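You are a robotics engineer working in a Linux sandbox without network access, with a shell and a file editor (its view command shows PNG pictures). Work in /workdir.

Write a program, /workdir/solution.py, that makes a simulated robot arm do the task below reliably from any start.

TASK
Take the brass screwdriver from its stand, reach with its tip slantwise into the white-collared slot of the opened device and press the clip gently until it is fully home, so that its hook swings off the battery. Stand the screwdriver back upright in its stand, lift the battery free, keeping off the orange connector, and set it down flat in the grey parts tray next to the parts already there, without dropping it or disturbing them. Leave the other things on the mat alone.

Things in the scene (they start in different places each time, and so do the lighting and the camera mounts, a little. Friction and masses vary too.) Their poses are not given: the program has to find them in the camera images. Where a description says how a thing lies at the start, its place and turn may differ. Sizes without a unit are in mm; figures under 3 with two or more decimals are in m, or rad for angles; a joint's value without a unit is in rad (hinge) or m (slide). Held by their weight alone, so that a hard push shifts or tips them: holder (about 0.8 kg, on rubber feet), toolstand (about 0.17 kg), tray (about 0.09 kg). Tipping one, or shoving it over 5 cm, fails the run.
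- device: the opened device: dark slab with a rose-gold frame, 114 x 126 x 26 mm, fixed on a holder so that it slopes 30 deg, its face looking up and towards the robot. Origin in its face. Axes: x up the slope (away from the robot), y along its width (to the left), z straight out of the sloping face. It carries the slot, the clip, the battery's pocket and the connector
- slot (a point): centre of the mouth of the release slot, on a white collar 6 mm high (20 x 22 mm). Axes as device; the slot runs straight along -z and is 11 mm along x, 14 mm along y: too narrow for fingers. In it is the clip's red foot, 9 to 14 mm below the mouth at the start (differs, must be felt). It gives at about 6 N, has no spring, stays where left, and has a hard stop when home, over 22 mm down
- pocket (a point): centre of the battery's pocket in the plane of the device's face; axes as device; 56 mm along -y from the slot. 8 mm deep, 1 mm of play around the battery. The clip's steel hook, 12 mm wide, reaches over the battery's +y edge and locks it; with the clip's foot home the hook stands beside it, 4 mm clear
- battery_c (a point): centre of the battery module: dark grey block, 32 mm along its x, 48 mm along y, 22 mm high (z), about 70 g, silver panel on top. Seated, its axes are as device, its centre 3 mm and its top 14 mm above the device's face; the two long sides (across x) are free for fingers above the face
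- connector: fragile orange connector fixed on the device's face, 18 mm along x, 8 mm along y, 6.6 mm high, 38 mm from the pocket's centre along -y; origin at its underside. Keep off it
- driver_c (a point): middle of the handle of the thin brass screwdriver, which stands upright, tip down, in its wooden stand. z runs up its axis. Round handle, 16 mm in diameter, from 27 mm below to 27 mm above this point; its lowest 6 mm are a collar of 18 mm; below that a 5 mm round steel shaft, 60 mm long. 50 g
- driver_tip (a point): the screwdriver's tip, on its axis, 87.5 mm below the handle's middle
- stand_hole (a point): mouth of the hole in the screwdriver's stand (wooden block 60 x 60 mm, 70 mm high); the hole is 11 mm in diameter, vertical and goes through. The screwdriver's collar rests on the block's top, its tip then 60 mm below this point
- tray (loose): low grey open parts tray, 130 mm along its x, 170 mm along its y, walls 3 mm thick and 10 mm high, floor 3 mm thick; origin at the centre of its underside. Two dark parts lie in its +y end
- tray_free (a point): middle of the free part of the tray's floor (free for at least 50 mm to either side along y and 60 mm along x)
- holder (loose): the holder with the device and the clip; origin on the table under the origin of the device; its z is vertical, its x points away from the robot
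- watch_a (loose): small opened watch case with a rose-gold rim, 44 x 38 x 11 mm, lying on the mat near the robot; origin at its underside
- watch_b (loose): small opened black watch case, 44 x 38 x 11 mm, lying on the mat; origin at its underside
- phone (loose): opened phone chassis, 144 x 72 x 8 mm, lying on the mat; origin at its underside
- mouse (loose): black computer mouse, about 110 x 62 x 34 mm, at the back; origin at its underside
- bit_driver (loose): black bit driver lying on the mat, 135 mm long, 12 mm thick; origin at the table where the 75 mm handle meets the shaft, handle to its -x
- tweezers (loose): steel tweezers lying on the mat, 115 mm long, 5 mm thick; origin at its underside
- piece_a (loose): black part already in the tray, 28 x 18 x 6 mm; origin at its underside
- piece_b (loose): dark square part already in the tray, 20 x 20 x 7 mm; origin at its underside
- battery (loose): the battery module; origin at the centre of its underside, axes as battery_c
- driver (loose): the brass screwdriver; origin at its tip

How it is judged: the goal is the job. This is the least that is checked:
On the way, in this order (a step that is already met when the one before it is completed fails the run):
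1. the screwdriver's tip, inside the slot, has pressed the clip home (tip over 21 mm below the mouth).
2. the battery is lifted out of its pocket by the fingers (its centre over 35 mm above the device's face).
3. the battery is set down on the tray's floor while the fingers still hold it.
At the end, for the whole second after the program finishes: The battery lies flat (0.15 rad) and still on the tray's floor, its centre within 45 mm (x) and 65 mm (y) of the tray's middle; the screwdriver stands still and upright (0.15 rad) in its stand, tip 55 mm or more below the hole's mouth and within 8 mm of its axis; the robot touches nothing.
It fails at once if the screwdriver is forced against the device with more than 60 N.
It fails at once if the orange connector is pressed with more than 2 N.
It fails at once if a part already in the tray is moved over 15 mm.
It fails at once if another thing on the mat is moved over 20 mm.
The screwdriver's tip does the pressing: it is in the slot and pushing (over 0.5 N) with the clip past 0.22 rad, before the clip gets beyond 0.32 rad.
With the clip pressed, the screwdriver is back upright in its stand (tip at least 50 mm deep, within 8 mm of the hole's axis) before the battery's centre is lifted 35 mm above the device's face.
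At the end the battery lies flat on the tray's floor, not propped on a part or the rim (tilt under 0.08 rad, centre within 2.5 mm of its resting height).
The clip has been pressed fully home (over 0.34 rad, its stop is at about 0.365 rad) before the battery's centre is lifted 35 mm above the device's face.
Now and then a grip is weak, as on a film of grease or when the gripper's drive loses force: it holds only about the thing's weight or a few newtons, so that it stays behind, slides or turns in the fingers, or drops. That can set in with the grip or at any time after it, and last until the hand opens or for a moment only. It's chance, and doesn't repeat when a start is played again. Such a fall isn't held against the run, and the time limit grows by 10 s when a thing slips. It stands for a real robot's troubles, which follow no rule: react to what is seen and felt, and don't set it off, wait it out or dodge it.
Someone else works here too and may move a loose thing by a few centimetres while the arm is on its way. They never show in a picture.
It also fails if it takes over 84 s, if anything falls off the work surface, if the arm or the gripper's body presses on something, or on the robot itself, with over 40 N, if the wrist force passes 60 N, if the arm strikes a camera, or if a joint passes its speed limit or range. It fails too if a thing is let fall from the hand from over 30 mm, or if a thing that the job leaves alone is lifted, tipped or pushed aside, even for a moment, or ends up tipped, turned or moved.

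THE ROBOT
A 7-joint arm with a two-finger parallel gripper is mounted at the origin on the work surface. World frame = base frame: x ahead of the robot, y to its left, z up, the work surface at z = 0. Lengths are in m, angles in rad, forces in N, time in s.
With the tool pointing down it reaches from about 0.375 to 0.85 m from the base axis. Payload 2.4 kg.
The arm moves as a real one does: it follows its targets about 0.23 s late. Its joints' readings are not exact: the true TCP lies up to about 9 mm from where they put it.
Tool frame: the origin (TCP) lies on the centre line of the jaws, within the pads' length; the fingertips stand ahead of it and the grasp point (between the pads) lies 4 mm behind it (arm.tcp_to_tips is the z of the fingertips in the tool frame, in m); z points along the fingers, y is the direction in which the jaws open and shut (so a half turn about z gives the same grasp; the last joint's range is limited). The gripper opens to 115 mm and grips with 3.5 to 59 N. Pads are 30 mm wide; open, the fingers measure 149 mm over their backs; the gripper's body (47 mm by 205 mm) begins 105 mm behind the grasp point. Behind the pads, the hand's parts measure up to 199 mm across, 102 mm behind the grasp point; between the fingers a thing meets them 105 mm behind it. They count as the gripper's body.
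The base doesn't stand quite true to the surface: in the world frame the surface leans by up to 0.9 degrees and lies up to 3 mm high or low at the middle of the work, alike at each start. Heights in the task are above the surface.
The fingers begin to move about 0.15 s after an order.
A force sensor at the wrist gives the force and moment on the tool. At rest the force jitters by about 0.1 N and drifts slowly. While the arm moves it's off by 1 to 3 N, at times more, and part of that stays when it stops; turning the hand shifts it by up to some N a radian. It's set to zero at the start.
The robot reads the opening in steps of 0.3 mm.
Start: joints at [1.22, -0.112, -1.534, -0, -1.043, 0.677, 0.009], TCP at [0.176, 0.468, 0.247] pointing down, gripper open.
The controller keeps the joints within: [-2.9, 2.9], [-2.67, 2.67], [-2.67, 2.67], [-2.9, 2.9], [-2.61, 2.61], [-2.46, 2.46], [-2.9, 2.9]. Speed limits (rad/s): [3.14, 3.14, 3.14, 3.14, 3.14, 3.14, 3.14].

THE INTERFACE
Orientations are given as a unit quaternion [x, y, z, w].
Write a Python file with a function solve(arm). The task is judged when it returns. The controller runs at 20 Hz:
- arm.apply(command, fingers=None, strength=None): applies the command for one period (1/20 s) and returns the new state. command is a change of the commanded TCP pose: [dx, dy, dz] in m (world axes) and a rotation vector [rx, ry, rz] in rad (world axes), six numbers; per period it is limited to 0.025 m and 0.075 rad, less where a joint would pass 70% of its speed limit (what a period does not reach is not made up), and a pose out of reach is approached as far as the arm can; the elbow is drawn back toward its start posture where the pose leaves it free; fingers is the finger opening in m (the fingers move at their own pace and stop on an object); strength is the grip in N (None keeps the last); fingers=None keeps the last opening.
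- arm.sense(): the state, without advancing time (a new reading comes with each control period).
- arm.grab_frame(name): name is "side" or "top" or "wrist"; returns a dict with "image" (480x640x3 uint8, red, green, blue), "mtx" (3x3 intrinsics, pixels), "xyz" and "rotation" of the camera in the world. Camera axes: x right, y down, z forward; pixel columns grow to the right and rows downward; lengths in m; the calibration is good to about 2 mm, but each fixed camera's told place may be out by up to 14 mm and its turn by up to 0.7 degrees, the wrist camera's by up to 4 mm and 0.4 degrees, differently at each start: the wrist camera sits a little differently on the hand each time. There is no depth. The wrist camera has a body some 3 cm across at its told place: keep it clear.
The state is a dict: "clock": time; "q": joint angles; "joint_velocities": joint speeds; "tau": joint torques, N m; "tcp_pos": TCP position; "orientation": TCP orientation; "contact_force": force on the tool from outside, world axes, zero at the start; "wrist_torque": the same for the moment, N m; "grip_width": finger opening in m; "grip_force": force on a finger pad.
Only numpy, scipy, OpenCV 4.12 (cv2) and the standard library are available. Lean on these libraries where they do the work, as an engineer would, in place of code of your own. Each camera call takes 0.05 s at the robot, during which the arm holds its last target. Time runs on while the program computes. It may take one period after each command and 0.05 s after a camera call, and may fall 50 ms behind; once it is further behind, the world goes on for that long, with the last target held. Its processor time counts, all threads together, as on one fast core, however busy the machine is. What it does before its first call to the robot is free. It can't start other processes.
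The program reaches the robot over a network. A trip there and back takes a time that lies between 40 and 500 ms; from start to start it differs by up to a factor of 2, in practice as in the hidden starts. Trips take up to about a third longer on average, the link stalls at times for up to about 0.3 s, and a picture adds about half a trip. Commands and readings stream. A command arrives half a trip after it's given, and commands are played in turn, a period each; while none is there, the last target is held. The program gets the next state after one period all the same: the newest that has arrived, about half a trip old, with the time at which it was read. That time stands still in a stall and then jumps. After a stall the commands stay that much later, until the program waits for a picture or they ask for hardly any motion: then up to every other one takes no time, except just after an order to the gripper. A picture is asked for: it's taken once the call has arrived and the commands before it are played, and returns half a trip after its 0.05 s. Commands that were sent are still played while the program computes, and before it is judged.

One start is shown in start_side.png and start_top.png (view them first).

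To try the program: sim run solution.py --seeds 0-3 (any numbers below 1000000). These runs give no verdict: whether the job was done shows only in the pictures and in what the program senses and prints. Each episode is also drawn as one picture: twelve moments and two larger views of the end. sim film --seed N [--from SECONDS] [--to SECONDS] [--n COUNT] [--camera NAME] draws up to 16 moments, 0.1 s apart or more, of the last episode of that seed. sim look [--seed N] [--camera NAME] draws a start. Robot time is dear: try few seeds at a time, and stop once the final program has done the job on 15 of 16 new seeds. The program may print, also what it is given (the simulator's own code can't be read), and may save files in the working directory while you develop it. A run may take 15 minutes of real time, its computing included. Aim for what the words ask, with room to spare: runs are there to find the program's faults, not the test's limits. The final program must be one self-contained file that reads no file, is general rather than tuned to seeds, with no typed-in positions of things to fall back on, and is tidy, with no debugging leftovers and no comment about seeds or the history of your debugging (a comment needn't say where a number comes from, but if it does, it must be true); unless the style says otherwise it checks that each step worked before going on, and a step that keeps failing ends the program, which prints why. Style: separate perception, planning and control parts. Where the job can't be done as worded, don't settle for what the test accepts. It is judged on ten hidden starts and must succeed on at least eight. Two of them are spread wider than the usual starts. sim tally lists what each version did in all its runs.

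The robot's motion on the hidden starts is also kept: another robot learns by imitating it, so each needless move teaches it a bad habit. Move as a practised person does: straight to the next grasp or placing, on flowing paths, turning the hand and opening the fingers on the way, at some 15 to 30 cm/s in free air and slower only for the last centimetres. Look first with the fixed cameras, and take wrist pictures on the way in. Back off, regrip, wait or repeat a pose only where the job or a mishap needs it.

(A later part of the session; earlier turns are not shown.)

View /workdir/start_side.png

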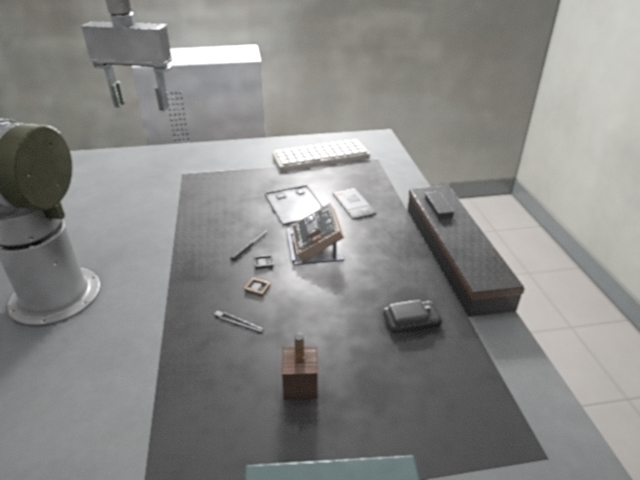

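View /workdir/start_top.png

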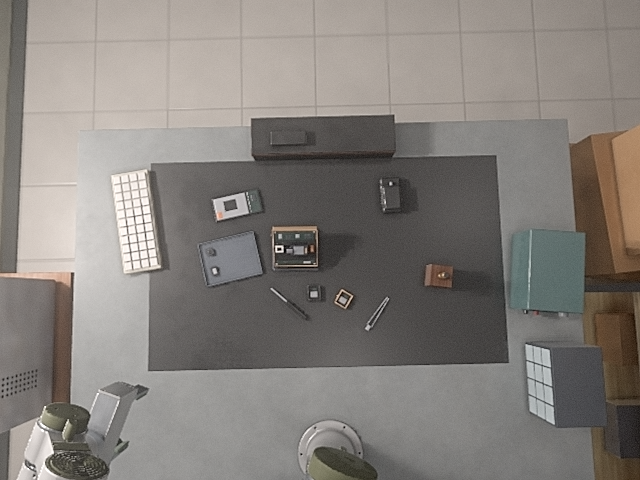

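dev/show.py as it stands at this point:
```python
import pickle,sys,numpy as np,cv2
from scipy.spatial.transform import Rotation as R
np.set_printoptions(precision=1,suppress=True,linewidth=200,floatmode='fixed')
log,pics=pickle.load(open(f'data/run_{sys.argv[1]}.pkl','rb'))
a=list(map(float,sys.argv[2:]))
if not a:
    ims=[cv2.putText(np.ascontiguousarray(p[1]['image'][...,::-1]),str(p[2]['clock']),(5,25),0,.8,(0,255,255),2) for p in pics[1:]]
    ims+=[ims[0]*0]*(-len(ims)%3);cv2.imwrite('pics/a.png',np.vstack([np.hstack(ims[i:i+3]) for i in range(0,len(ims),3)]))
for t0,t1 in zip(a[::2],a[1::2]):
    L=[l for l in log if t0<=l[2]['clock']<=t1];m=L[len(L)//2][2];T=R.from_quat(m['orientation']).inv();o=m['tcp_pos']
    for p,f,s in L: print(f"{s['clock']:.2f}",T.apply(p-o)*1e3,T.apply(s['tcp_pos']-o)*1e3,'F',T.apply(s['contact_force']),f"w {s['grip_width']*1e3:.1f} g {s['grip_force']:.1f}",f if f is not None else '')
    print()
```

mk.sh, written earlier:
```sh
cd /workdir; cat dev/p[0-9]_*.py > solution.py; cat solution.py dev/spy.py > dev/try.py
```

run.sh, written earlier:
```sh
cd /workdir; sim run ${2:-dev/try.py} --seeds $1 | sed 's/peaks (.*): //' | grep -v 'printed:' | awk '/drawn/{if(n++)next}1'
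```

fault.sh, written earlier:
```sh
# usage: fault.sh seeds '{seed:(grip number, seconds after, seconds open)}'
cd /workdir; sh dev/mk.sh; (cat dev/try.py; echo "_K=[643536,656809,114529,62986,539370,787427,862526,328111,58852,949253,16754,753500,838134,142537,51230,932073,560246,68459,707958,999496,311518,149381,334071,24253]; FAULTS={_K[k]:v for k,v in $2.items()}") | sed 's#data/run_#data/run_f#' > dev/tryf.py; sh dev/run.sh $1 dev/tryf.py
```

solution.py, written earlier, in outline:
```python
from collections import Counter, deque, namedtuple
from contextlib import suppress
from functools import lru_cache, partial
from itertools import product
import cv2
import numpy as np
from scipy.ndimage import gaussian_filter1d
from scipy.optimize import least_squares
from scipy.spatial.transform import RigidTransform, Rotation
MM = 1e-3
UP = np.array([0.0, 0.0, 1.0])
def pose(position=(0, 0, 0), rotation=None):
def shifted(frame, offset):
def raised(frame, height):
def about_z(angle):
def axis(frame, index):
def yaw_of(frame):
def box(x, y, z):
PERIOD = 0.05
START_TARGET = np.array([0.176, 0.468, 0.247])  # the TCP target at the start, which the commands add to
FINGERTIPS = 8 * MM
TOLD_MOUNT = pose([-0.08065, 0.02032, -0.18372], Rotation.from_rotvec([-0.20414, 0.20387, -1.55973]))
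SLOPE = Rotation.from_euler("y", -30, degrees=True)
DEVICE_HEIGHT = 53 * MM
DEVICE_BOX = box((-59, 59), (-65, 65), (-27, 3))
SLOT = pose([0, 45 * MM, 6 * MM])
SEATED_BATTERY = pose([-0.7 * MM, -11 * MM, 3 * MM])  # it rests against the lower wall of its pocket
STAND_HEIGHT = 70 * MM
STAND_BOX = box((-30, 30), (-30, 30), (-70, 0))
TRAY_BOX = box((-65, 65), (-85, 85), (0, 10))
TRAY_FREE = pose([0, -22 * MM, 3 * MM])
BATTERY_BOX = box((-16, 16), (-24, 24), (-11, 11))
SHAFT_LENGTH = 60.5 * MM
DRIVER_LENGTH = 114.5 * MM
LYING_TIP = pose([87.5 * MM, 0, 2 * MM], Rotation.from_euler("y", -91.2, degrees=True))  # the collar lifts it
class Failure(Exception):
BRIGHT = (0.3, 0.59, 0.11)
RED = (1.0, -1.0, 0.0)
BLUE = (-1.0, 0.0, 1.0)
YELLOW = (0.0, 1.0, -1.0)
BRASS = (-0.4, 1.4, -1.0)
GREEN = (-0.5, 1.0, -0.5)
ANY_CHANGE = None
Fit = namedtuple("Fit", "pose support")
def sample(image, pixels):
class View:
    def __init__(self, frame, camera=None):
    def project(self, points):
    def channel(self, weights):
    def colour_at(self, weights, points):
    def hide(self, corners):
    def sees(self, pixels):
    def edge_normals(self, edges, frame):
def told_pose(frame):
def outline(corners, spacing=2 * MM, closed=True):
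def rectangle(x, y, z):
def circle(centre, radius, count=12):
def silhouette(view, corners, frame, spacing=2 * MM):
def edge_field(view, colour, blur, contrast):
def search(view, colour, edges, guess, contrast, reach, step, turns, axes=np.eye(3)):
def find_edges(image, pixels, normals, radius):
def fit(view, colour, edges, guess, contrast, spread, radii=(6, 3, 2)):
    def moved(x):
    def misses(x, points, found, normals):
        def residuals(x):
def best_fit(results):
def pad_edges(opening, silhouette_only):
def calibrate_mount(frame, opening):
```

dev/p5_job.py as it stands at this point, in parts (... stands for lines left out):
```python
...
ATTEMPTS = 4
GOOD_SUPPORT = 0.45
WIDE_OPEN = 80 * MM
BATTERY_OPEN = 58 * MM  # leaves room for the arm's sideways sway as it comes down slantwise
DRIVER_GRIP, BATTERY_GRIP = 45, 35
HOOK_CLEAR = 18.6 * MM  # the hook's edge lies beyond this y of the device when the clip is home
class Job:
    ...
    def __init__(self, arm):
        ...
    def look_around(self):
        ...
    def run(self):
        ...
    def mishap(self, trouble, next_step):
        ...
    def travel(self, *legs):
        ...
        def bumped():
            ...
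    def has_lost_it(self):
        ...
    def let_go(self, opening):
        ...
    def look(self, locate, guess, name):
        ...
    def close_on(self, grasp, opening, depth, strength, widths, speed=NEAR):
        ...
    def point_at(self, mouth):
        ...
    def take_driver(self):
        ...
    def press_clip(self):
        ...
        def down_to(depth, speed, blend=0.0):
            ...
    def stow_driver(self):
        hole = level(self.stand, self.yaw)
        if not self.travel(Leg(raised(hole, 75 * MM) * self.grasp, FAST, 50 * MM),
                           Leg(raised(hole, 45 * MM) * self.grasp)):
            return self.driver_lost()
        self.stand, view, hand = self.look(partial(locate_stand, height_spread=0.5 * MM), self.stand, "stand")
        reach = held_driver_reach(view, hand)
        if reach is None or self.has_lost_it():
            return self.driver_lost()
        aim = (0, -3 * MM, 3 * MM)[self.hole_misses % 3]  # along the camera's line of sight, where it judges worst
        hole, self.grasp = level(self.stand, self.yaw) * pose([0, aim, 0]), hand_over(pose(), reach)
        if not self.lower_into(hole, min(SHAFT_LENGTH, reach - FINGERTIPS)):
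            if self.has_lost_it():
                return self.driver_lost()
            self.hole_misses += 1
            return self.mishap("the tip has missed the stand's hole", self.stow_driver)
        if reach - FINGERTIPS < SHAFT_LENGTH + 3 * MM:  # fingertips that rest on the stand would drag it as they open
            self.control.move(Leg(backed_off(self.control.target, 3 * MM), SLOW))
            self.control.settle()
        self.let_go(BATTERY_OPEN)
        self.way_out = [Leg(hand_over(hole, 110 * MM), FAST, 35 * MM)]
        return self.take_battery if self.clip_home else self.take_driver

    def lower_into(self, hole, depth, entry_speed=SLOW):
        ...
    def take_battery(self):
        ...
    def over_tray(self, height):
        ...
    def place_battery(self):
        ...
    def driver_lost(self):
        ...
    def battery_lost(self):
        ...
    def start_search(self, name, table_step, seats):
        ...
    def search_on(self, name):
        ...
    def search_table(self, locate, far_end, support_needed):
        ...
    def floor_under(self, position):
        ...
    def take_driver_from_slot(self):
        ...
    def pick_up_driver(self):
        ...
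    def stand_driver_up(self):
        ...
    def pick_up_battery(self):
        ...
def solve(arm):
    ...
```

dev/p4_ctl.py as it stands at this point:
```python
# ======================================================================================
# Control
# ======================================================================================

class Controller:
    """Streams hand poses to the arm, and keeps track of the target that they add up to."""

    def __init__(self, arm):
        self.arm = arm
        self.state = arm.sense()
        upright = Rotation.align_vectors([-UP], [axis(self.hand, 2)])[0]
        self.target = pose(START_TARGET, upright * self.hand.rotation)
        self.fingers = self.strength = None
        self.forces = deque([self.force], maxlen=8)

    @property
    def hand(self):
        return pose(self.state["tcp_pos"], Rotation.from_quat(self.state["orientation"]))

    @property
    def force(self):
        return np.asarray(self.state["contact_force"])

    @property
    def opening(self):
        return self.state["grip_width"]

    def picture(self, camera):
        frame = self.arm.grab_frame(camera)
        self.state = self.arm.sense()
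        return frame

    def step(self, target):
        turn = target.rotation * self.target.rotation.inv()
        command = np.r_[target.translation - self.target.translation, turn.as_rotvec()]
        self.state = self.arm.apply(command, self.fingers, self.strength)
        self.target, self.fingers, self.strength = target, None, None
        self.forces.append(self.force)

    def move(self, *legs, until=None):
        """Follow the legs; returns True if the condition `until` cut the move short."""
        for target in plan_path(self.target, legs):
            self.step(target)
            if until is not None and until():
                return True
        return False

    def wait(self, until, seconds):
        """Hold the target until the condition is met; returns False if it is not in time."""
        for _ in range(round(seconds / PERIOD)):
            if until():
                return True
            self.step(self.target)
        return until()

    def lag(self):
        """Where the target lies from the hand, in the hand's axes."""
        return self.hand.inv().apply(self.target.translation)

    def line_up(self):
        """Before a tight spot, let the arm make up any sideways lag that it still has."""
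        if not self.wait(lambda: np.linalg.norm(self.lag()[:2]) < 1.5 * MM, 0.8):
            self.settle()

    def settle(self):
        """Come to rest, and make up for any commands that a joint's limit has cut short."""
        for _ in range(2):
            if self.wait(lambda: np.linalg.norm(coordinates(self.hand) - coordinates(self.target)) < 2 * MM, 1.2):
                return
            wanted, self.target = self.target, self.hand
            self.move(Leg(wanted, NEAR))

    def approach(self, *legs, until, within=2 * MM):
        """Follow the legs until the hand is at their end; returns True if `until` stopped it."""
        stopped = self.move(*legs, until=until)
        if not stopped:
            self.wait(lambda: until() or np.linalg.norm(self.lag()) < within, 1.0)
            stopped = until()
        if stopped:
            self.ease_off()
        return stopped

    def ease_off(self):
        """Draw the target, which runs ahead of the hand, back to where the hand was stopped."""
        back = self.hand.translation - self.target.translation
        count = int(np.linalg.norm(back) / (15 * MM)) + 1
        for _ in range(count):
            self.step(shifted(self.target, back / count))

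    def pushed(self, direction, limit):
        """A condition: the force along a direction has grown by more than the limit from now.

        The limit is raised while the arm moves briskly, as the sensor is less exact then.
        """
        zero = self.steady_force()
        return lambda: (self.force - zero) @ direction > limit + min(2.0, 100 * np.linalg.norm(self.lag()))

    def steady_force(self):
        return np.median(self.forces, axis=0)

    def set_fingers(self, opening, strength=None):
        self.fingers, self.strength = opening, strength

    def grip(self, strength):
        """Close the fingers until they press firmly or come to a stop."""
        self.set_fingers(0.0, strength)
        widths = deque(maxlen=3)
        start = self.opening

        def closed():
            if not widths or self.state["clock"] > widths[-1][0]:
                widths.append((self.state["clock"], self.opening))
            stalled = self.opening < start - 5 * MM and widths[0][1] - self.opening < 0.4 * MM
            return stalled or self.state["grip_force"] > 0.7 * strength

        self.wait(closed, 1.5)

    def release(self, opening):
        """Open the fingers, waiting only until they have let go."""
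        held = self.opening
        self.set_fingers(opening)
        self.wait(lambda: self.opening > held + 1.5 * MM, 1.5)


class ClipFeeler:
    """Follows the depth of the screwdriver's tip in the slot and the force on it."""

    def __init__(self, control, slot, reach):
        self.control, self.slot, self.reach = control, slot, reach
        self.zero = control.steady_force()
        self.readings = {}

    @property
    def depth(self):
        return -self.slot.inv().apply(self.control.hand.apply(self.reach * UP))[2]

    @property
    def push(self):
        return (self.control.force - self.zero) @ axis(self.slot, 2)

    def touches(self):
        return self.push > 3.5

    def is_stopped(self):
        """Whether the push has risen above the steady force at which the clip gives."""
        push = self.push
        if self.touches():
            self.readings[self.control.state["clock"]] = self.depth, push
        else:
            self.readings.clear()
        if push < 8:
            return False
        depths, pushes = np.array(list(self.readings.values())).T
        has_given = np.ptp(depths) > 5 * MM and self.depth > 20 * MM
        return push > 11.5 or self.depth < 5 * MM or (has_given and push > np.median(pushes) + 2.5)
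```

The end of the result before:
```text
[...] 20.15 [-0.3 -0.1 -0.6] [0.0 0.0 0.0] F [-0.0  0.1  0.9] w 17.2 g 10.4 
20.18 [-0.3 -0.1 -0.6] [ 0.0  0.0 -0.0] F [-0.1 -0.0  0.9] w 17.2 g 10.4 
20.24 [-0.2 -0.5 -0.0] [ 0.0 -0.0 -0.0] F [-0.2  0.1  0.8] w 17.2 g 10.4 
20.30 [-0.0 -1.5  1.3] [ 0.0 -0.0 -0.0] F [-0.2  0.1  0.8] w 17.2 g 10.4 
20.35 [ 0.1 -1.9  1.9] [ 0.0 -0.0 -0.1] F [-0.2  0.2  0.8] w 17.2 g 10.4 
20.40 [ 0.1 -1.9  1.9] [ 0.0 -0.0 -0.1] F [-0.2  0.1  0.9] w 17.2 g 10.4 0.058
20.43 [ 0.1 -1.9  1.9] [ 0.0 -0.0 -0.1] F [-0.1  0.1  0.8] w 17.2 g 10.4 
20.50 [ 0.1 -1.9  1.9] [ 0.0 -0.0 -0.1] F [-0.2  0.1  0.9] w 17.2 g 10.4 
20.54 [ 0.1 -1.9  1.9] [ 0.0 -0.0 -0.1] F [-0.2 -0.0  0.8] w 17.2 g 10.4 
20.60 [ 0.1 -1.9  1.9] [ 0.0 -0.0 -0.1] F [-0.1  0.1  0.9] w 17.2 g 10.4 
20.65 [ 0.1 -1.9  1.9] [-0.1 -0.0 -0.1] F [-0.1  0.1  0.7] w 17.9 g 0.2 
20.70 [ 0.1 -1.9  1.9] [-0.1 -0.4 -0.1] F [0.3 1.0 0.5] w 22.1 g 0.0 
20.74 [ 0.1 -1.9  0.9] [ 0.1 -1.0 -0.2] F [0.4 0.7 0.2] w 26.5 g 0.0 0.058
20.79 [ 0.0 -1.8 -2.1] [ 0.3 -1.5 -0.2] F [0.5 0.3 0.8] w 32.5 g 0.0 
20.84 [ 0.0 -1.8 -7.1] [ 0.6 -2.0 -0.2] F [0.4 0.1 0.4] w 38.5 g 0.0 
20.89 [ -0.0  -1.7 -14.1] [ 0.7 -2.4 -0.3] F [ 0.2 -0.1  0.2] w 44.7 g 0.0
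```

```bash
cd /workdir && python3 dev/show.py f62986 14 19.35 | awk 'NR%2==0 || NR>85'
```

```text
14.07 [   0.4   -2.7 -114.2] [ -64.3   41.9 -119.8] F [-0.5  3.6 -0.8] w 16.9 g 10.4 
14.17 [   1.4   -3.4 -103.7] [ -45.4   27.9 -121.0] F [0.3 0.5 0.1] w 16.9 g 10.4 
14.28 [  1.4  -3.4 -95.9] [ -25.7   13.4 -119.6] F [-0.2 -0.6  0.7] w 16.9 g 10.4 
14.70 [  1.4  -3.3 -94.1] [ -1.0  -2.4 -96.6] F [-0.2  0.6  1.2] w 16.9 g 10.4 
14.80 [  1.1  -2.7 -87.0] [  0.2  -3.4 -96.4] F [0.5 0.3 1.0] w 16.9 g 10.4 
14.90 [  0.7  -1.8 -75.9] [  0.7  -3.5 -95.8] F [0.4 0.6 1.1] w 16.9 g 10.4 
14.93 [  0.3  -0.9 -64.6] [  0.9  -3.5 -95.5] F [0.3 0.6 0.9] w 16.9 g 10.4 
14.93 [  0.1  -0.5 -53.8] [  0.9  -3.5 -95.5] F [0.3 0.6 0.9] w 16.9 g 10.4 
15.20 [  0.1  -0.5 -48.3] [  0.7  -2.2 -82.3] F [-0.0  0.6  0.7] w 16.9 g 10.4 
15.30 [  0.1  -0.5 -45.3] [  0.4  -1.2 -77.5] F [0.5 0.6 1.4] w 16.9 g 10.4 
15.39 [  0.1  -0.5 -42.3] [  1.1  -2.9 -75.4] F [-0.3 -0.9  0.2] w 16.9 g 10.4 
15.48 [  0.1  -0.5 -41.6] [  0.9  -2.3 -68.6] F [ 0.2 -0.6  0.0] w 16.9 g 10.4 
15.59 [  0.1  -0.5 -40.8] [ -0.0  -0.3 -57.6] F [-0.2  0.5  2.0] w 16.9 g 10.4 
15.69 [  0.1  -0.5 -37.8] [ -0.2   0.1 -50.9] F [ 0.3 -0.8  1.5] w 16.9 g 10.4 
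15.78 [  0.1  -0.5 -34.6] [  0.1  -0.5 -47.5] F [ 0.4 -0.6  1.2] w 16.9 g 10.4 
15.90 [  0.1  -0.5 -31.4] [  0.1  -0.6 -44.0] F [0.2 0.4 1.2] w 16.9 g 10.4 
15.99 [  0.1  -0.5 -28.3] [  0.3  -0.6 -42.2] F [ 0.8 -0.3  1.0] w 16.9 g 10.4 
16.10 [  0.1  -0.5 -25.1] [  0.4  -0.9 -39.9] F [0.2 0.5 1.6] w 16.9 g 10.4 
16.20 [  0.1  -0.5 -19.3] [  0.3  -0.6 -36.8] F [0.2 0.1 0.7] w 16.9 g 10.4 
16.30 [ 0.1 -0.6 -7.7] [  0.2  -0.5 -33.6] F [0.4 0.2 0.0] w 16.9 g 10.4 
16.40 [ 0.1 -0.6  4.0] [  0.3  -0.5 -30.5] F [0.7 0.8 0.7] w 16.9 g 10.4 
16.49 [ 0.2 -0.6 10.7] [  0.3  -0.6 -27.6] F [0.4 0.4 1.2] w 16.9 g 10.4 
16.57 [ 0.2 -0.6 13.9] [  0.5  -1.0 -24.4] F [0.2 0.0 0.2] w 16.9 g 10.4 
16.69 [ 0.2 -0.6 17.1] [  0.6  -1.3 -15.9] F [ 1.2  0.5 -0.2] w 16.9 g 10.4 
16.80 [ 0.2 -0.6 18.7] [ 0.2 -0.4 -4.3] F [-0.2 -0.5  2.0] w 16.9 g 10.4 
16.89 [ 0.2 -0.6 19.3] [-0.2  0.4  4.4] F [-0.7  0.7  2.2] w 16.9 g 10.4 
16.99 [ 0.2 -0.6 19.9] [ 0.0  0.0 10.0] F [ 0.4 -0.1  0.8] w 16.9 g 10.4 
17.10 [ 0.2 -0.6 20.5] [ 0.4 -0.8 13.7] F [-0.3 -0.3  0.4] w 16.9 g 10.4 
17.20 [ 0.2 -0.6 21.1] [ 0.3 -0.6 16.6] F [-0.3 -0.3  1.1] w 16.9 g 10.4 
17.30 [ 0.2 -0.6 21.7] [ 0.3 -0.7 18.2] F [ 0.2 -0.1  0.2] w 16.9 g 10.4 
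17.40 [ 0.2 -0.6 22.3] [ 0.5 -1.0 18.8] F [-0.0  0.6 -0.9] w 16.9 g 10.4 
17.50 [ 0.5 -1.0 19.1] [ 0.7 -1.4 19.1] F [ 0.2  0.3 -3.8] w 17.2 g 10.9 
17.60 [ 0.5 -1.0 16.9] [ 0.9 -1.8 19.1] F [-0.4  0.5 -7.5] w 17.2 g 11.0 
17.70 [ 0.5 -1.0 16.1] [ 1.1 -2.3 19.1] F [-0.4  0.1 -9.7] w 17.4 g 10.9 
17.79 [ 0.5 -1.0 16.1] [ 1.3 -2.7 19.1] F [ -0.5   0.4 -10.9] w 17.4 g 10.8 
17.90 [ 0.5 -1.0 16.1] [ 1.3 -2.7 19.1] F [ -0.2   0.4 -10.9] w 17.4 g 10.5 
17.99 [ 0.5 -1.0 16.1] [ 1.3 -2.7 19.1] F [ -0.3   0.3 -10.9] w 17.4 g 10.4 
18.10 [ 0.5 -1.0 16.1] [ 1.3 -2.7 19.1] F [ -0.2   0.4 -10.8] w 17.4 g 10.4 
18.19 [ 0.5 -1.0 16.1] [ 1.3 -2.7 19.1] F [ -0.2   0.2 -10.8] w 17.4 g 10.4 
18.30 [ 0.5 -1.0 16.1] [ 1.3 -2.7 19.1] F [ -0.2  -0.0 -10.5] w 17.4 g 10.4 
18.40 [ 0.5 -1.0 16.1] [ 1.3 -2.7 19.1] F [ -0.0  -0.0 -10.5] w 17.4 g 10.4 
18.50 [ 0.5 -1.0 16.1] [ 1.3 -2.7 19.1] F [-0.0 -0.1 -9.5] w 17.4 g 10.2 
18.60 [ 0.5 -1.0 16.1] [ 1.3 -2.7 19.1] F [-0.0 -0.0 -9.4] w 17.4 g 10.3 
18.65 [ 0.5 -1.0 16.1] [ 1.3 -2.7 19.1] F [ 0.0 -0.1 -9.4] w 17.4 g 10.4 
18.68 [ 0.5 -1.0 16.1] [ 1.3 -2.7 19.1] F [ 0.0 -0.1 -9.4] w 17.4 g 10.4 
18.73 [ 0.5 -1.0 16.1] [ 1.3 -2.7 19.1] F [-0.0 -0.2 -9.4] w 17.4 g 10.4 
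18.80 [ 0.5 -1.0 16.1] [ 1.3 -2.7 19.1] F [-0.0  0.0 -9.5] w 17.4 g 10.4 
18.85 [ 0.5 -1.0 16.1] [ 1.3 -2.7 19.1] F [ 0.1 -0.0 -9.4] w 17.4 g 10.4 
18.90 [ 0.4 -0.6 15.4] [ 1.3 -2.7 19.1] F [ 0.1 -0.1 -9.5] w 17.4 g 10.4 
18.94 [-0.0  0.3 13.8] [ 1.3 -2.7 19.1] F [ 0.0 -0.1 -9.4] w 17.4 g 10.4 
19.00 [-0.2  0.6 13.1] [ 1.3 -2.7 19.1] F [ 0.0 -0.1 -9.4] w 17.4 g 10.4 
19.05 [-0.2  0.6 13.1] [ 1.3 -2.7 19.1] F [-0.0 -0.0 -9.2] w 17.4 g 10.4 
19.09 [-0.2  0.6 13.1] [ 1.3 -2.7 19.1] F [ 0.0 -0.0 -9.0] w 17.4 g 10.3 
19.15 [-0.2  0.6 13.1] [ 1.3 -2.7 19.1] F [ 0.3 -0.5 -7.1] w 17.4 g 10.0 
19.20 [-0.2  0.6 13.1] [ 1.2 -2.4 19.1] F [ 0.5 -0.9 -5.4] w 17.4 g 9.8 
19.24 [-0.2  0.6 13.1] [ 0.9 -1.8 19.1] F [ 0.6 -0.3 -5.1] w 17.2 g 9.7 
19.29 [-0.2  0.6 13.1] [ 0.6 -1.2 19.1] F [ 0.5 -0.4 -4.1] w 17.2 g 9.9 
19.34 [-0.2  0.6 13.1] [ 0.3 -0.6 19.1] F [ 0.7 -0.4 -2.5] w 17.2 g 9.7
```

```bash
cd /workdir && python3 - <<'E'
def sub(f,*pairs):
    s=open(f).read()
    for a,b in pairs:
        assert s.count(a)==1,a
        s=s.replace(a,b)
    open(f,'w').write(s)
sub('dev/p5_job.py',("""            self.control.move(Leg(backed_off(self.control.target, 3 * MM), SLOW))
            self.control.settle()
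""","""            self.control.break_contact()
"""))
sub('dev/p4_ctl.py',("    def pushed(self",'''    def break_contact(self):
        """Rise just clear of what the hand rests on."""
        height = self.hand.translation[2]
        self.move(Leg(shifted(self.target, 7 * MM * UP), NEAR))
        self.wait(lambda: self.hand.translation[2] > height + 0.5 * MM, 1.0)

    def pushed(self'''))
E
sh dev/fault.sh 3 "{3:(1,4.55,1.5)}"; python3 - <<'E'
import pickle,subprocess
log,pics=pickle.load(open('data/run_f62986.pkl','rb'))
t=[l[2]['clock'] for l in log if l[1] and abs(l[1]-.058)<1e-6][0]
subprocess.run(['python3','dev/show.py','f62986',str(t-1.0),str(t+.6)])
E
```

```text
seed 3: ran (28.29 s, 0.07 s of it while the program computed)
  {'wrist_N': 15.64, 'joint_speed': 0.41}
    FAULT at 9.7583
    Done: the screwdriver is in its stand and the battery lies in the tray.
    key 62986
    mount s0.67 | stand[585.9 -260.7 63.5 1.1 s0.93] | device[505.7 -77.8 47.1 2.7 s0.94] | L=78.2 | PRESS True 20.8..33.1 F6.0/9.9 | stand[583.0 -259.4 62.6 1.0 s0.86] | L=71.3 | touch 9.6 early | device[507.1 -75.3 47.0 2.5 s0.98] | hook=19.8 | tray[483.2 332.4 -5.2 18.3 s0.91] | held[ 0.1  2.1 -1.8][-0.9  0.5 -0.1] s0.86 | touch 16.5 early
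seed 3 drawn, picture: /workdir/pics/film_110_3.png
1 run
17.19 [-1.1  2.2  4.5] [-0.7  1.4  0.0] F [-0.7  0.3 -5.1] w 15.1 g 47.9 
17.23 [-0.7  1.4  0.0] [-0.6  1.3  0.0] F [-0.4  0.4 -5.3] w 15.1 g 47.9 
17.28 [-0.7  1.4 -0.9] [-0.5  1.1  0.1] F [-0.4  0.7 -7.3] w 15.1 g 48.0 
17.34 [-0.7  1.4 -3.5] [-0.4  0.8  0.1] F [-0.7  1.1 -9.0] w 15.1 g 48.0 
17.39 [-0.7  1.4 -6.1] [-0.3  0.6  0.2] F [-0.7  1.3 -9.9] w 15.1 g 48.1 
17.43 [-0.7  1.4 -7.0] [-0.3  0.5  0.2] F [ -0.7   1.7 -10.6] w 15.1 g 48.1 
17.49 [-0.7  1.4 -7.0] [-0.1  0.2  0.2] F [ -0.9   1.6 -11.5] w 15.1 g 48.2 
17.52 [-0.7  1.4 -7.0] [-0.1  0.2  0.2] F [ -0.9   1.5 -11.9] w 15.1 g 48.2 
17.59 [-0.7  1.4 -7.0] [ 0.0 -0.1  0.3] F [ -1.0   1.5 -13.2] w 15.1 g 48.2 
17.62 [-0.7  1.4 -7.0] [ 0.0 -0.1  0.2] F [ -0.7   1.5 -13.3] w 15.1 g 48.2 
17.69 [-0.7  1.4 -7.0] [ 0.0 -0.1  0.2] F [ -0.7   1.5 -13.4] w 15.1 g 48.2 
17.73 [-0.7  1.4 -7.0] [ 0.0 -0.1  0.3] F [ -0.8   1.5 -13.2] w 15.1 g 48.2 
17.78 [-0.7  1.4 -7.0] [ 0.0 -0.1  0.2] F [ -0.8   1.4 -12.8] w 15.1 g 48.2 
17.83 [-0.7  1.4 -7.0] [ 0.0 -0.1  0.2] F [-0.6  1.0 -9.7] w 15.1 g 48.1 
17.89 [-0.7  1.4 -7.0] [ 0.1 -0.1  0.1] F [-0.1  0.2 -5.6] w 15.1 g 47.9 
17.94 [-0.7  1.4 -7.0] [ 0.1 -0.1  0.0] F [ 0.2 -0.3 -3.4] w 15.1 g 47.8 
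17.98 [-0.7  1.4 -7.0] [0.0 0.0 0.0] F [ 0.7 -1.1 -1.8] w 15.1 g 47.7 
18.03 [-0.7  1.4 -7.0] [-0.6  1.2 -0.1] F [ 1.0 -0.2 -1.1] w 15.1 g 47.7 
18.09 [-0.7  1.4 -7.0] [-1.3  2.7 -0.2] F [-0.1  0.7  0.6] w 15.1 g 47.6 
18.14 [-0.7  1.4 -7.0] [-1.5  3.2 -0.6] F [ 1.1 -0.1  1.2] w 15.1 g 47.6 
18.18 [-0.7  1.4 -7.0] [-1.4  3.0 -1.4] F [ 1.0 -0.7  1.1] w 15.1 g 47.6 0.058
18.24 [-0.7  1.4 -7.0] [-1.1  2.3 -2.9] F [ 0.2 -1.0  0.9] w 15.1 g 47.6 
18.29 [-0.7  1.4 -7.0] [-0.9  1.7 -4.1] F [-0.2 -0.6  0.4] w 15.1 g 47.6 
18.33 [-0.7  1.4 -7.0] [-0.7  1.4 -4.8] F [-0.1 -0.4  0.3] w 15.1 g 47.6 
18.39 [-0.7  1.4 -7.0] [-0.7  1.4 -5.4] F [ 0.6 -0.1  0.7] w 15.1 g 47.6 
18.43 [-0.7  1.4 -7.0] [-0.8  1.4 -5.6] F [ 0.4 -0.3  0.8] w 15.6 g 13.2 
18.49 [-0.7  1.4 -7.0] [-0.7  1.4 -5.9] F [ 0.5 -0.4  0.4] w 20.0 g 0.0 
18.54 [-0.7  1.4 -7.9] [-0.6  1.3 -6.1] F [ 0.5 -0.4  0.6] w 25.5 g 0.0 0.058
18.59 [ -0.7   1.4 -10.8] [-0.6  1.2 -6.3] F [ 0.4 -0.4  0.5] w 31.5 g 0.0 
18.64 [ -0.7   1.4 -15.7] [-0.7  1.2 -6.4] F [ 0.4 -0.3  0.7] w 37.7 g 0.0 
18.68 [ -0.7   1.5 -22.5] [-0.7  1.3 -6.4] F [ 0.3 -0.2  0.7] w 41.9 g 0.0 
18.72 [ -0.8   1.5 -31.2] [-0.7  1.3 -6.4] F [ 0.3 -0.2  0.8] w 46.8 g 0.0
```

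```bash
cd /workdir && sh dev/mk.sh && awk 'length>120' solution.py; python3 -m pyflakes solution.py 2>&1 | head -3; sh dev/run.sh 3000-3007 solution.py | tee /tmp/r1.txt
```

```text
seed 3000: ran (25.34 s, 0.2 s of it while the program computed)
  {'wrist_N': 13.6, 'joint_speed': 0.26}
    Done: the screwdriver is in its stand and the battery lies in the tray.
seed 3001: ran (25.84 s, 0.05 s of it while the program computed)
  {'wrist_N': 12.14, 'joint_speed': 0.27}
    Done: the screwdriver is in its stand and the battery lies in the tray.
seed 3002: ran (27.35 s, 0.25 s of it while the program computed)
  {'wrist_N': 16.95, 'joint_speed': 0.33}
    Done: the screwdriver is in its stand and the battery lies in the tray.
seed 3003: ran (26.74 s, 0.13 s of it while the program computed)
  {'wrist_N': 14.43, 'joint_speed': 0.28}
    Done: the screwdriver is in its stand and the battery lies in the tray.
seed 3004: ran (27.24 s, 0.25 s of it while the program computed)
  {'wrist_N': 15.56, 'joint_speed': 0.27}
    Done: the screwdriver is in its stand and the battery lies in the tray.
seed 3005: ran (26.09 s, 0.29 s of it while the program computed)
  {'wrist_N': 17.2, 'joint_speed': 0.34}
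    Done: the screwdriver is in its stand and the battery lies in the tray.
seed 3006: ran (56.31 s, 0.76 s of it while the program computed)
  {'wrist_N': 48.05, 'joint_speed': 0.4}
    10.7 s: the clip was not felt to reach its stop, so the grip is taken afresh
    16.0 s: the screwdriver has slipped out of the fingers
    24.6 s: the fingers have missed the lying screwdriver
    35.1 s: the fingers have missed the lying screwdriver
    45.0 s: the fingers have missed the lying screwdriver
    54.9 s: the fingers have missed the lying screwdriver
    Stopped: pick_up_driver was tried 4 times: the fingers have missed the lying screwdriver
seed 3007: ran (26.32 s, 0.35 s of it while the program computed)
  {'wrist_N': 16.41, 'joint_speed': 0.36}
    Done: the screwdriver is in its stand and the battery lies in the tray.
seed 3000 drawn, picture: /workdir/pics/film_118_3000.png
8 run
```

```bash
cd /workdir && cp $(sim film --seed 3006 --from 4 --to 17 --n 16 --camera wrist | awk '{print $2}') pics/a.png; cp $(sim film --seed 3006 --from 15 --to 26 --n 16 --camera wrist | awk '{print $2}') pics/b.png
```

View /workdir/pics/a.png

View /workdir/pics/b.png

View /workdir/pics/film_118_3006.png

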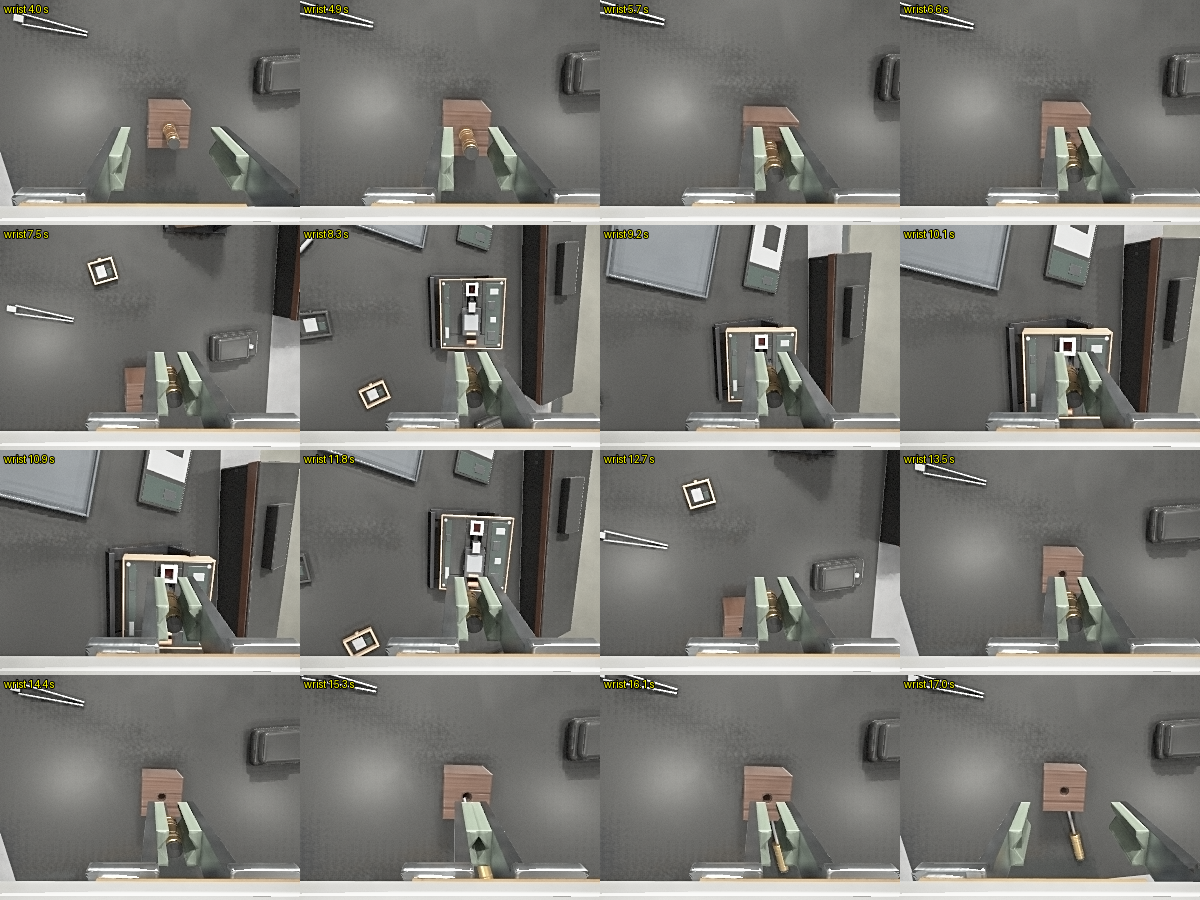

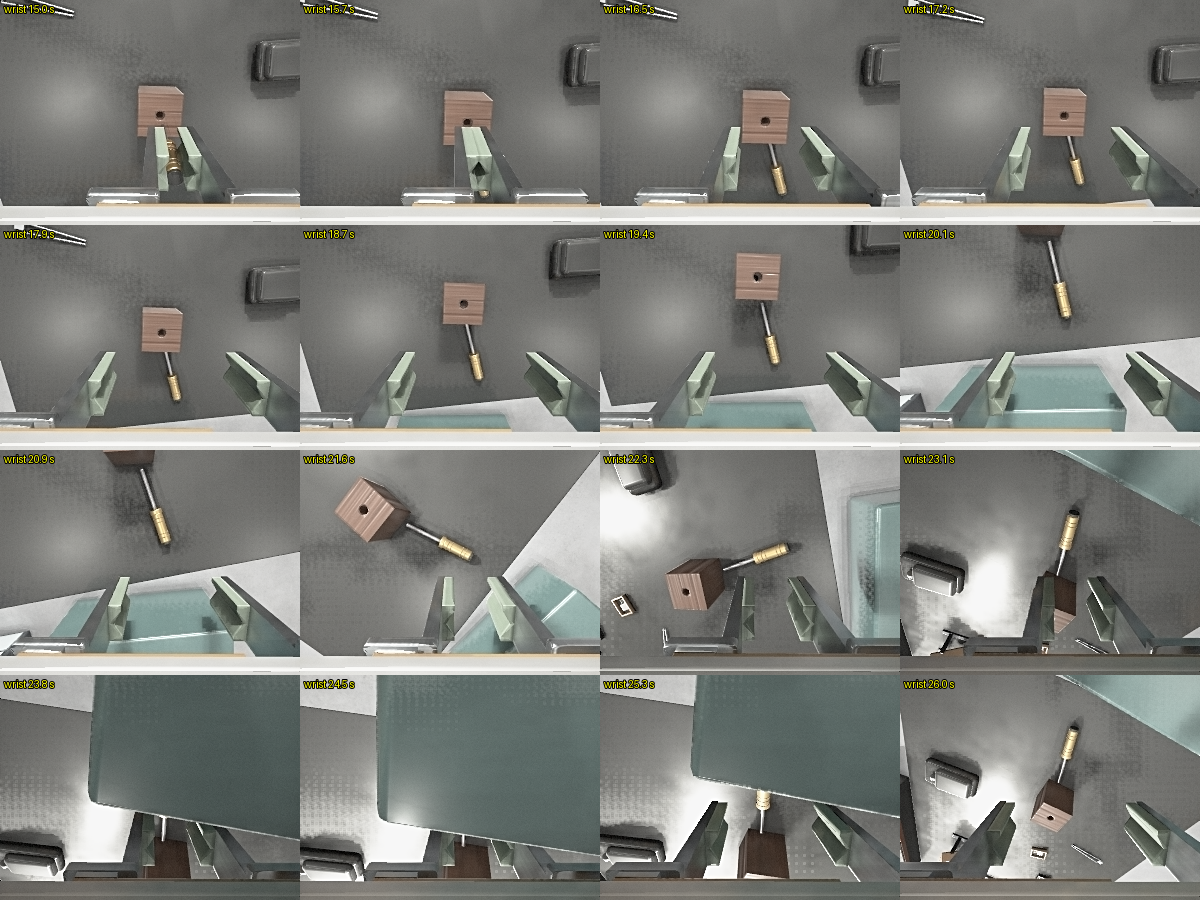

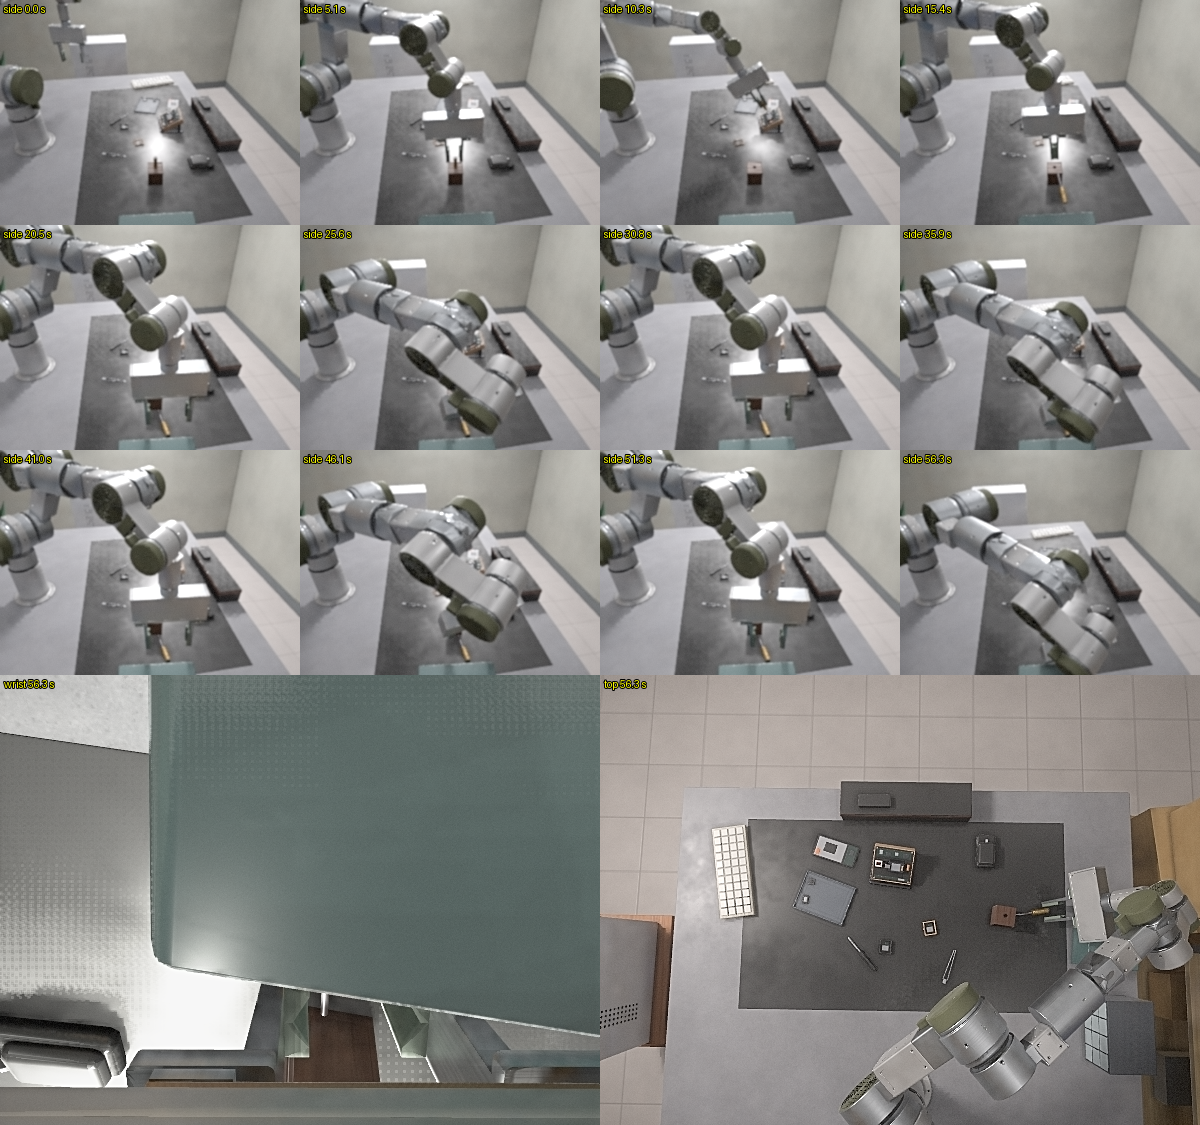

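```bash
cd /workdir && cp $(sim film --seed 3006 --from 3.4 --to 6.4 --n 16 --camera wrist | awk '{print $2}') pics/a.png; f=$(sim film --seed 3006 --from 0 --to 7.5 --n 16 --camera side | awk '{print $2}'); python3 - $f <<'E'
import cv2,sys,numpy as np
im=cv2.imread(sys.argv[1])
t=[cv2.resize(im[r*225+135:r*225+195,c*300+120:c*300+190],None,fx=4,fy=4,interpolation=cv2.INTER_CUBIC) for r in range(4) for c in range(4)]
for i,x in enumerate(t): cv2.line(x,(0,200),(100,200),(0,255,255),1);cv2.putText(x,f'{i*.5:.1f}',(3,18),0,.6,(0,255,255),2)
cv2.imwrite('pics/b.png',np.vstack([np.hstack(t[i:i+4]) for i in range(0,16,4)]))
E
```

View /workdir/pics/a.png

View /workdir/pics/b.png

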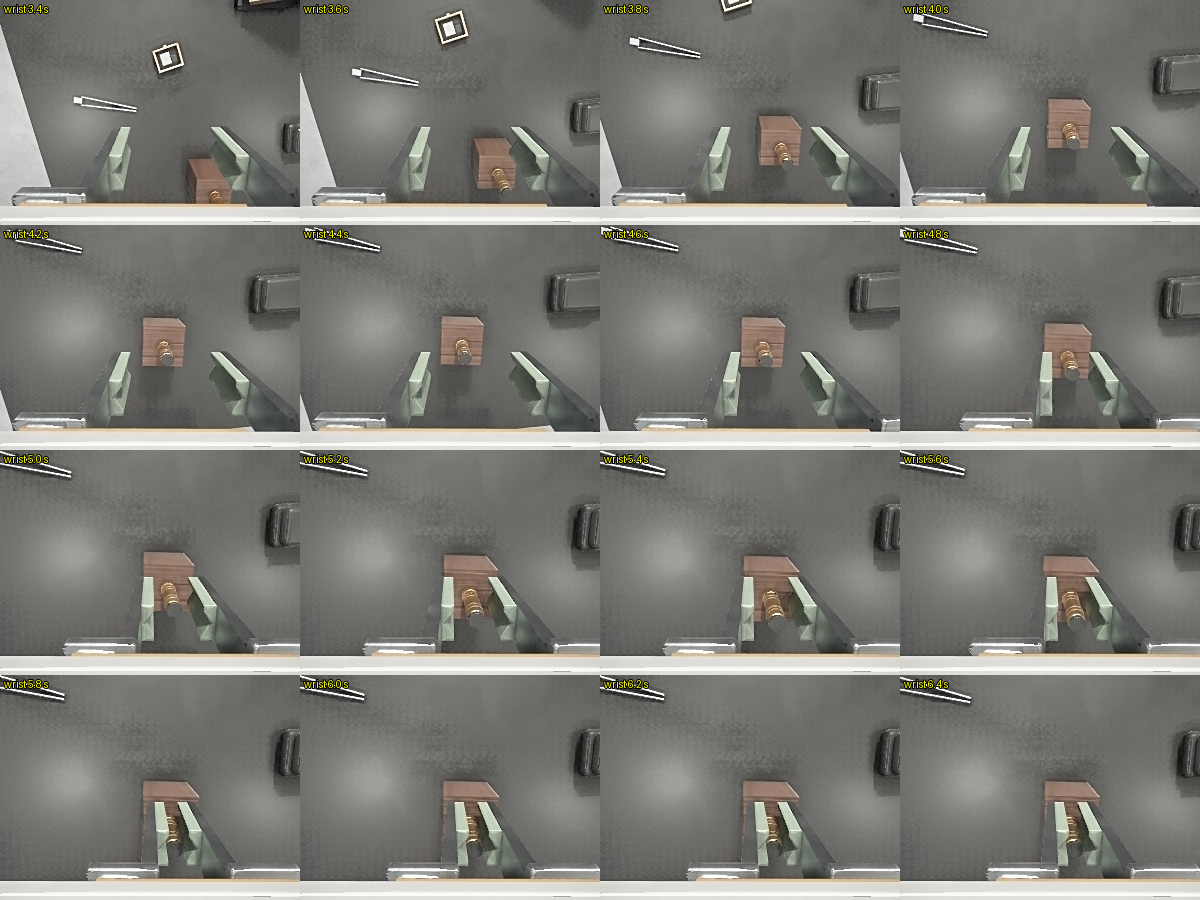

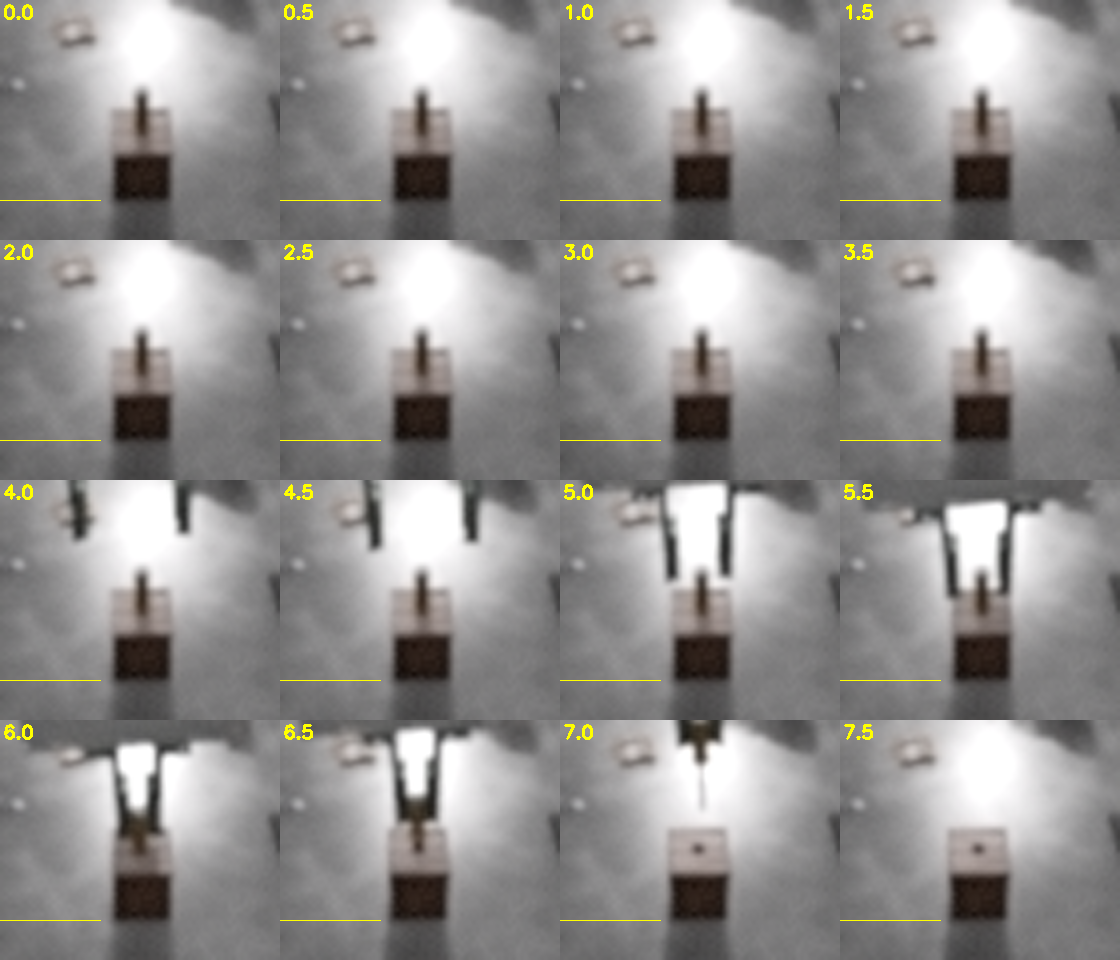

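```bash
cd /workdir && (cat solution.py; cat <<'E'


def solve(arm):
    import pickle
    c=Controller(arm);top=c.picture("top");st,dv,tr=survey(View(top));yaw=yaw_of(dv)
    c.set_fingers(WIDE_OPEN);c.move(Leg(hand_over(level(st,yaw),92*MM)))
    pics=[('top',top,c.state,0)]
    for _ in range(2):
        f=c.picture("wrist");pics.append(('wrist',f,c.state,0))
    k=int(abs(top['xyz'].sum())*1e7)%10**6;print('key',k)
    pickle.dump(([],pics),open(f'/workdir/data/first_{k}.pkl','wb'))
E
) > dev/first.py; sh dev/run.sh 3006 dev/first.py
cat > dev/standchk.py <<'E'
import sys,glob,pickle,os;sys.path.insert(0,'.')
from solution import *
ims=[]
for f in sys.argv[1:]:
    log,pics=pickle.load(open(f,'rb'))
    st,dv,tr=survey(View(pics[0][1]))
    for p in pics[1:3 if 'first' in f and len(sys.argv)<4 else 2]:
        mount=calibrate_mount(p[1],p[2]['grip_width']).pose
        v,h=wrist_view(p[1],mount,p[2]['grip_width']);s,sup=locate_stand(v,st,.06)
        r=locate_box(v,RED,STAND_BOX,st,.06,.002).pose
        print(f,(st.translation*1e3).round(1),(r.translation*1e3).round(1),(s.translation*1e3).round(1),round(sup,2),driver_stands_in(v,s))
        c=v.project(s.translation);x0,y0=int(c[0])-70,int(c[1])-80;K=4 if len(sys.argv)<4 else 2
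        im=cv2.resize(p[1]['image'][y0:y0+150,x0:x0+140,::-1],None,fx=K,fy=K,interpolation=cv2.INTER_CUBIC)
        for q in v.project(s.apply(np.concatenate([STAND_TOP,STANDING_CAP,silhouette(v,STAND_BOX,s,.004)])[::2,0])): cv2.circle(im,tuple(np.int32((q-(x0,y0)+.5)*K)),1,(0,255,0),-1)
        cv2.putText(im,f.split('_')[1][:-4]+f' {sup:.2f}',(3,15),0,.5,(0,255,255),1);ims.append(im)
n=min(7,len(ims));ims+=[ims[0]*0]*(-len(ims)%n)
cv2.imwrite('pics/a.png',np.vstack([np.hstack(ims[i:i+n]) for i in range(0,len(ims),n)]))
E
python3 dev/standchk.py data/first_*.pkl
```

View /workdir/pics/a.png

```text
seed 3006: ran (5.62 s)
  {'wrist_N': 1.76, 'joint_speed': 0.27}
    key 713613
seed 3006 drawn, picture: /workdir/pics/film_119_3006.png
1 run
data/first_713613.pkl [ 542.5 -308.7   70. ] [ 537.5 -316.4   62. ] [ 538.1 -298.6   70.3] 0.82 True
data/first_713613.pkl [ 542.5 -308.7   70. ] [ 537.5 -315.9   61.4] [ 537.7 -315.4   61.8] 0.98 True
```

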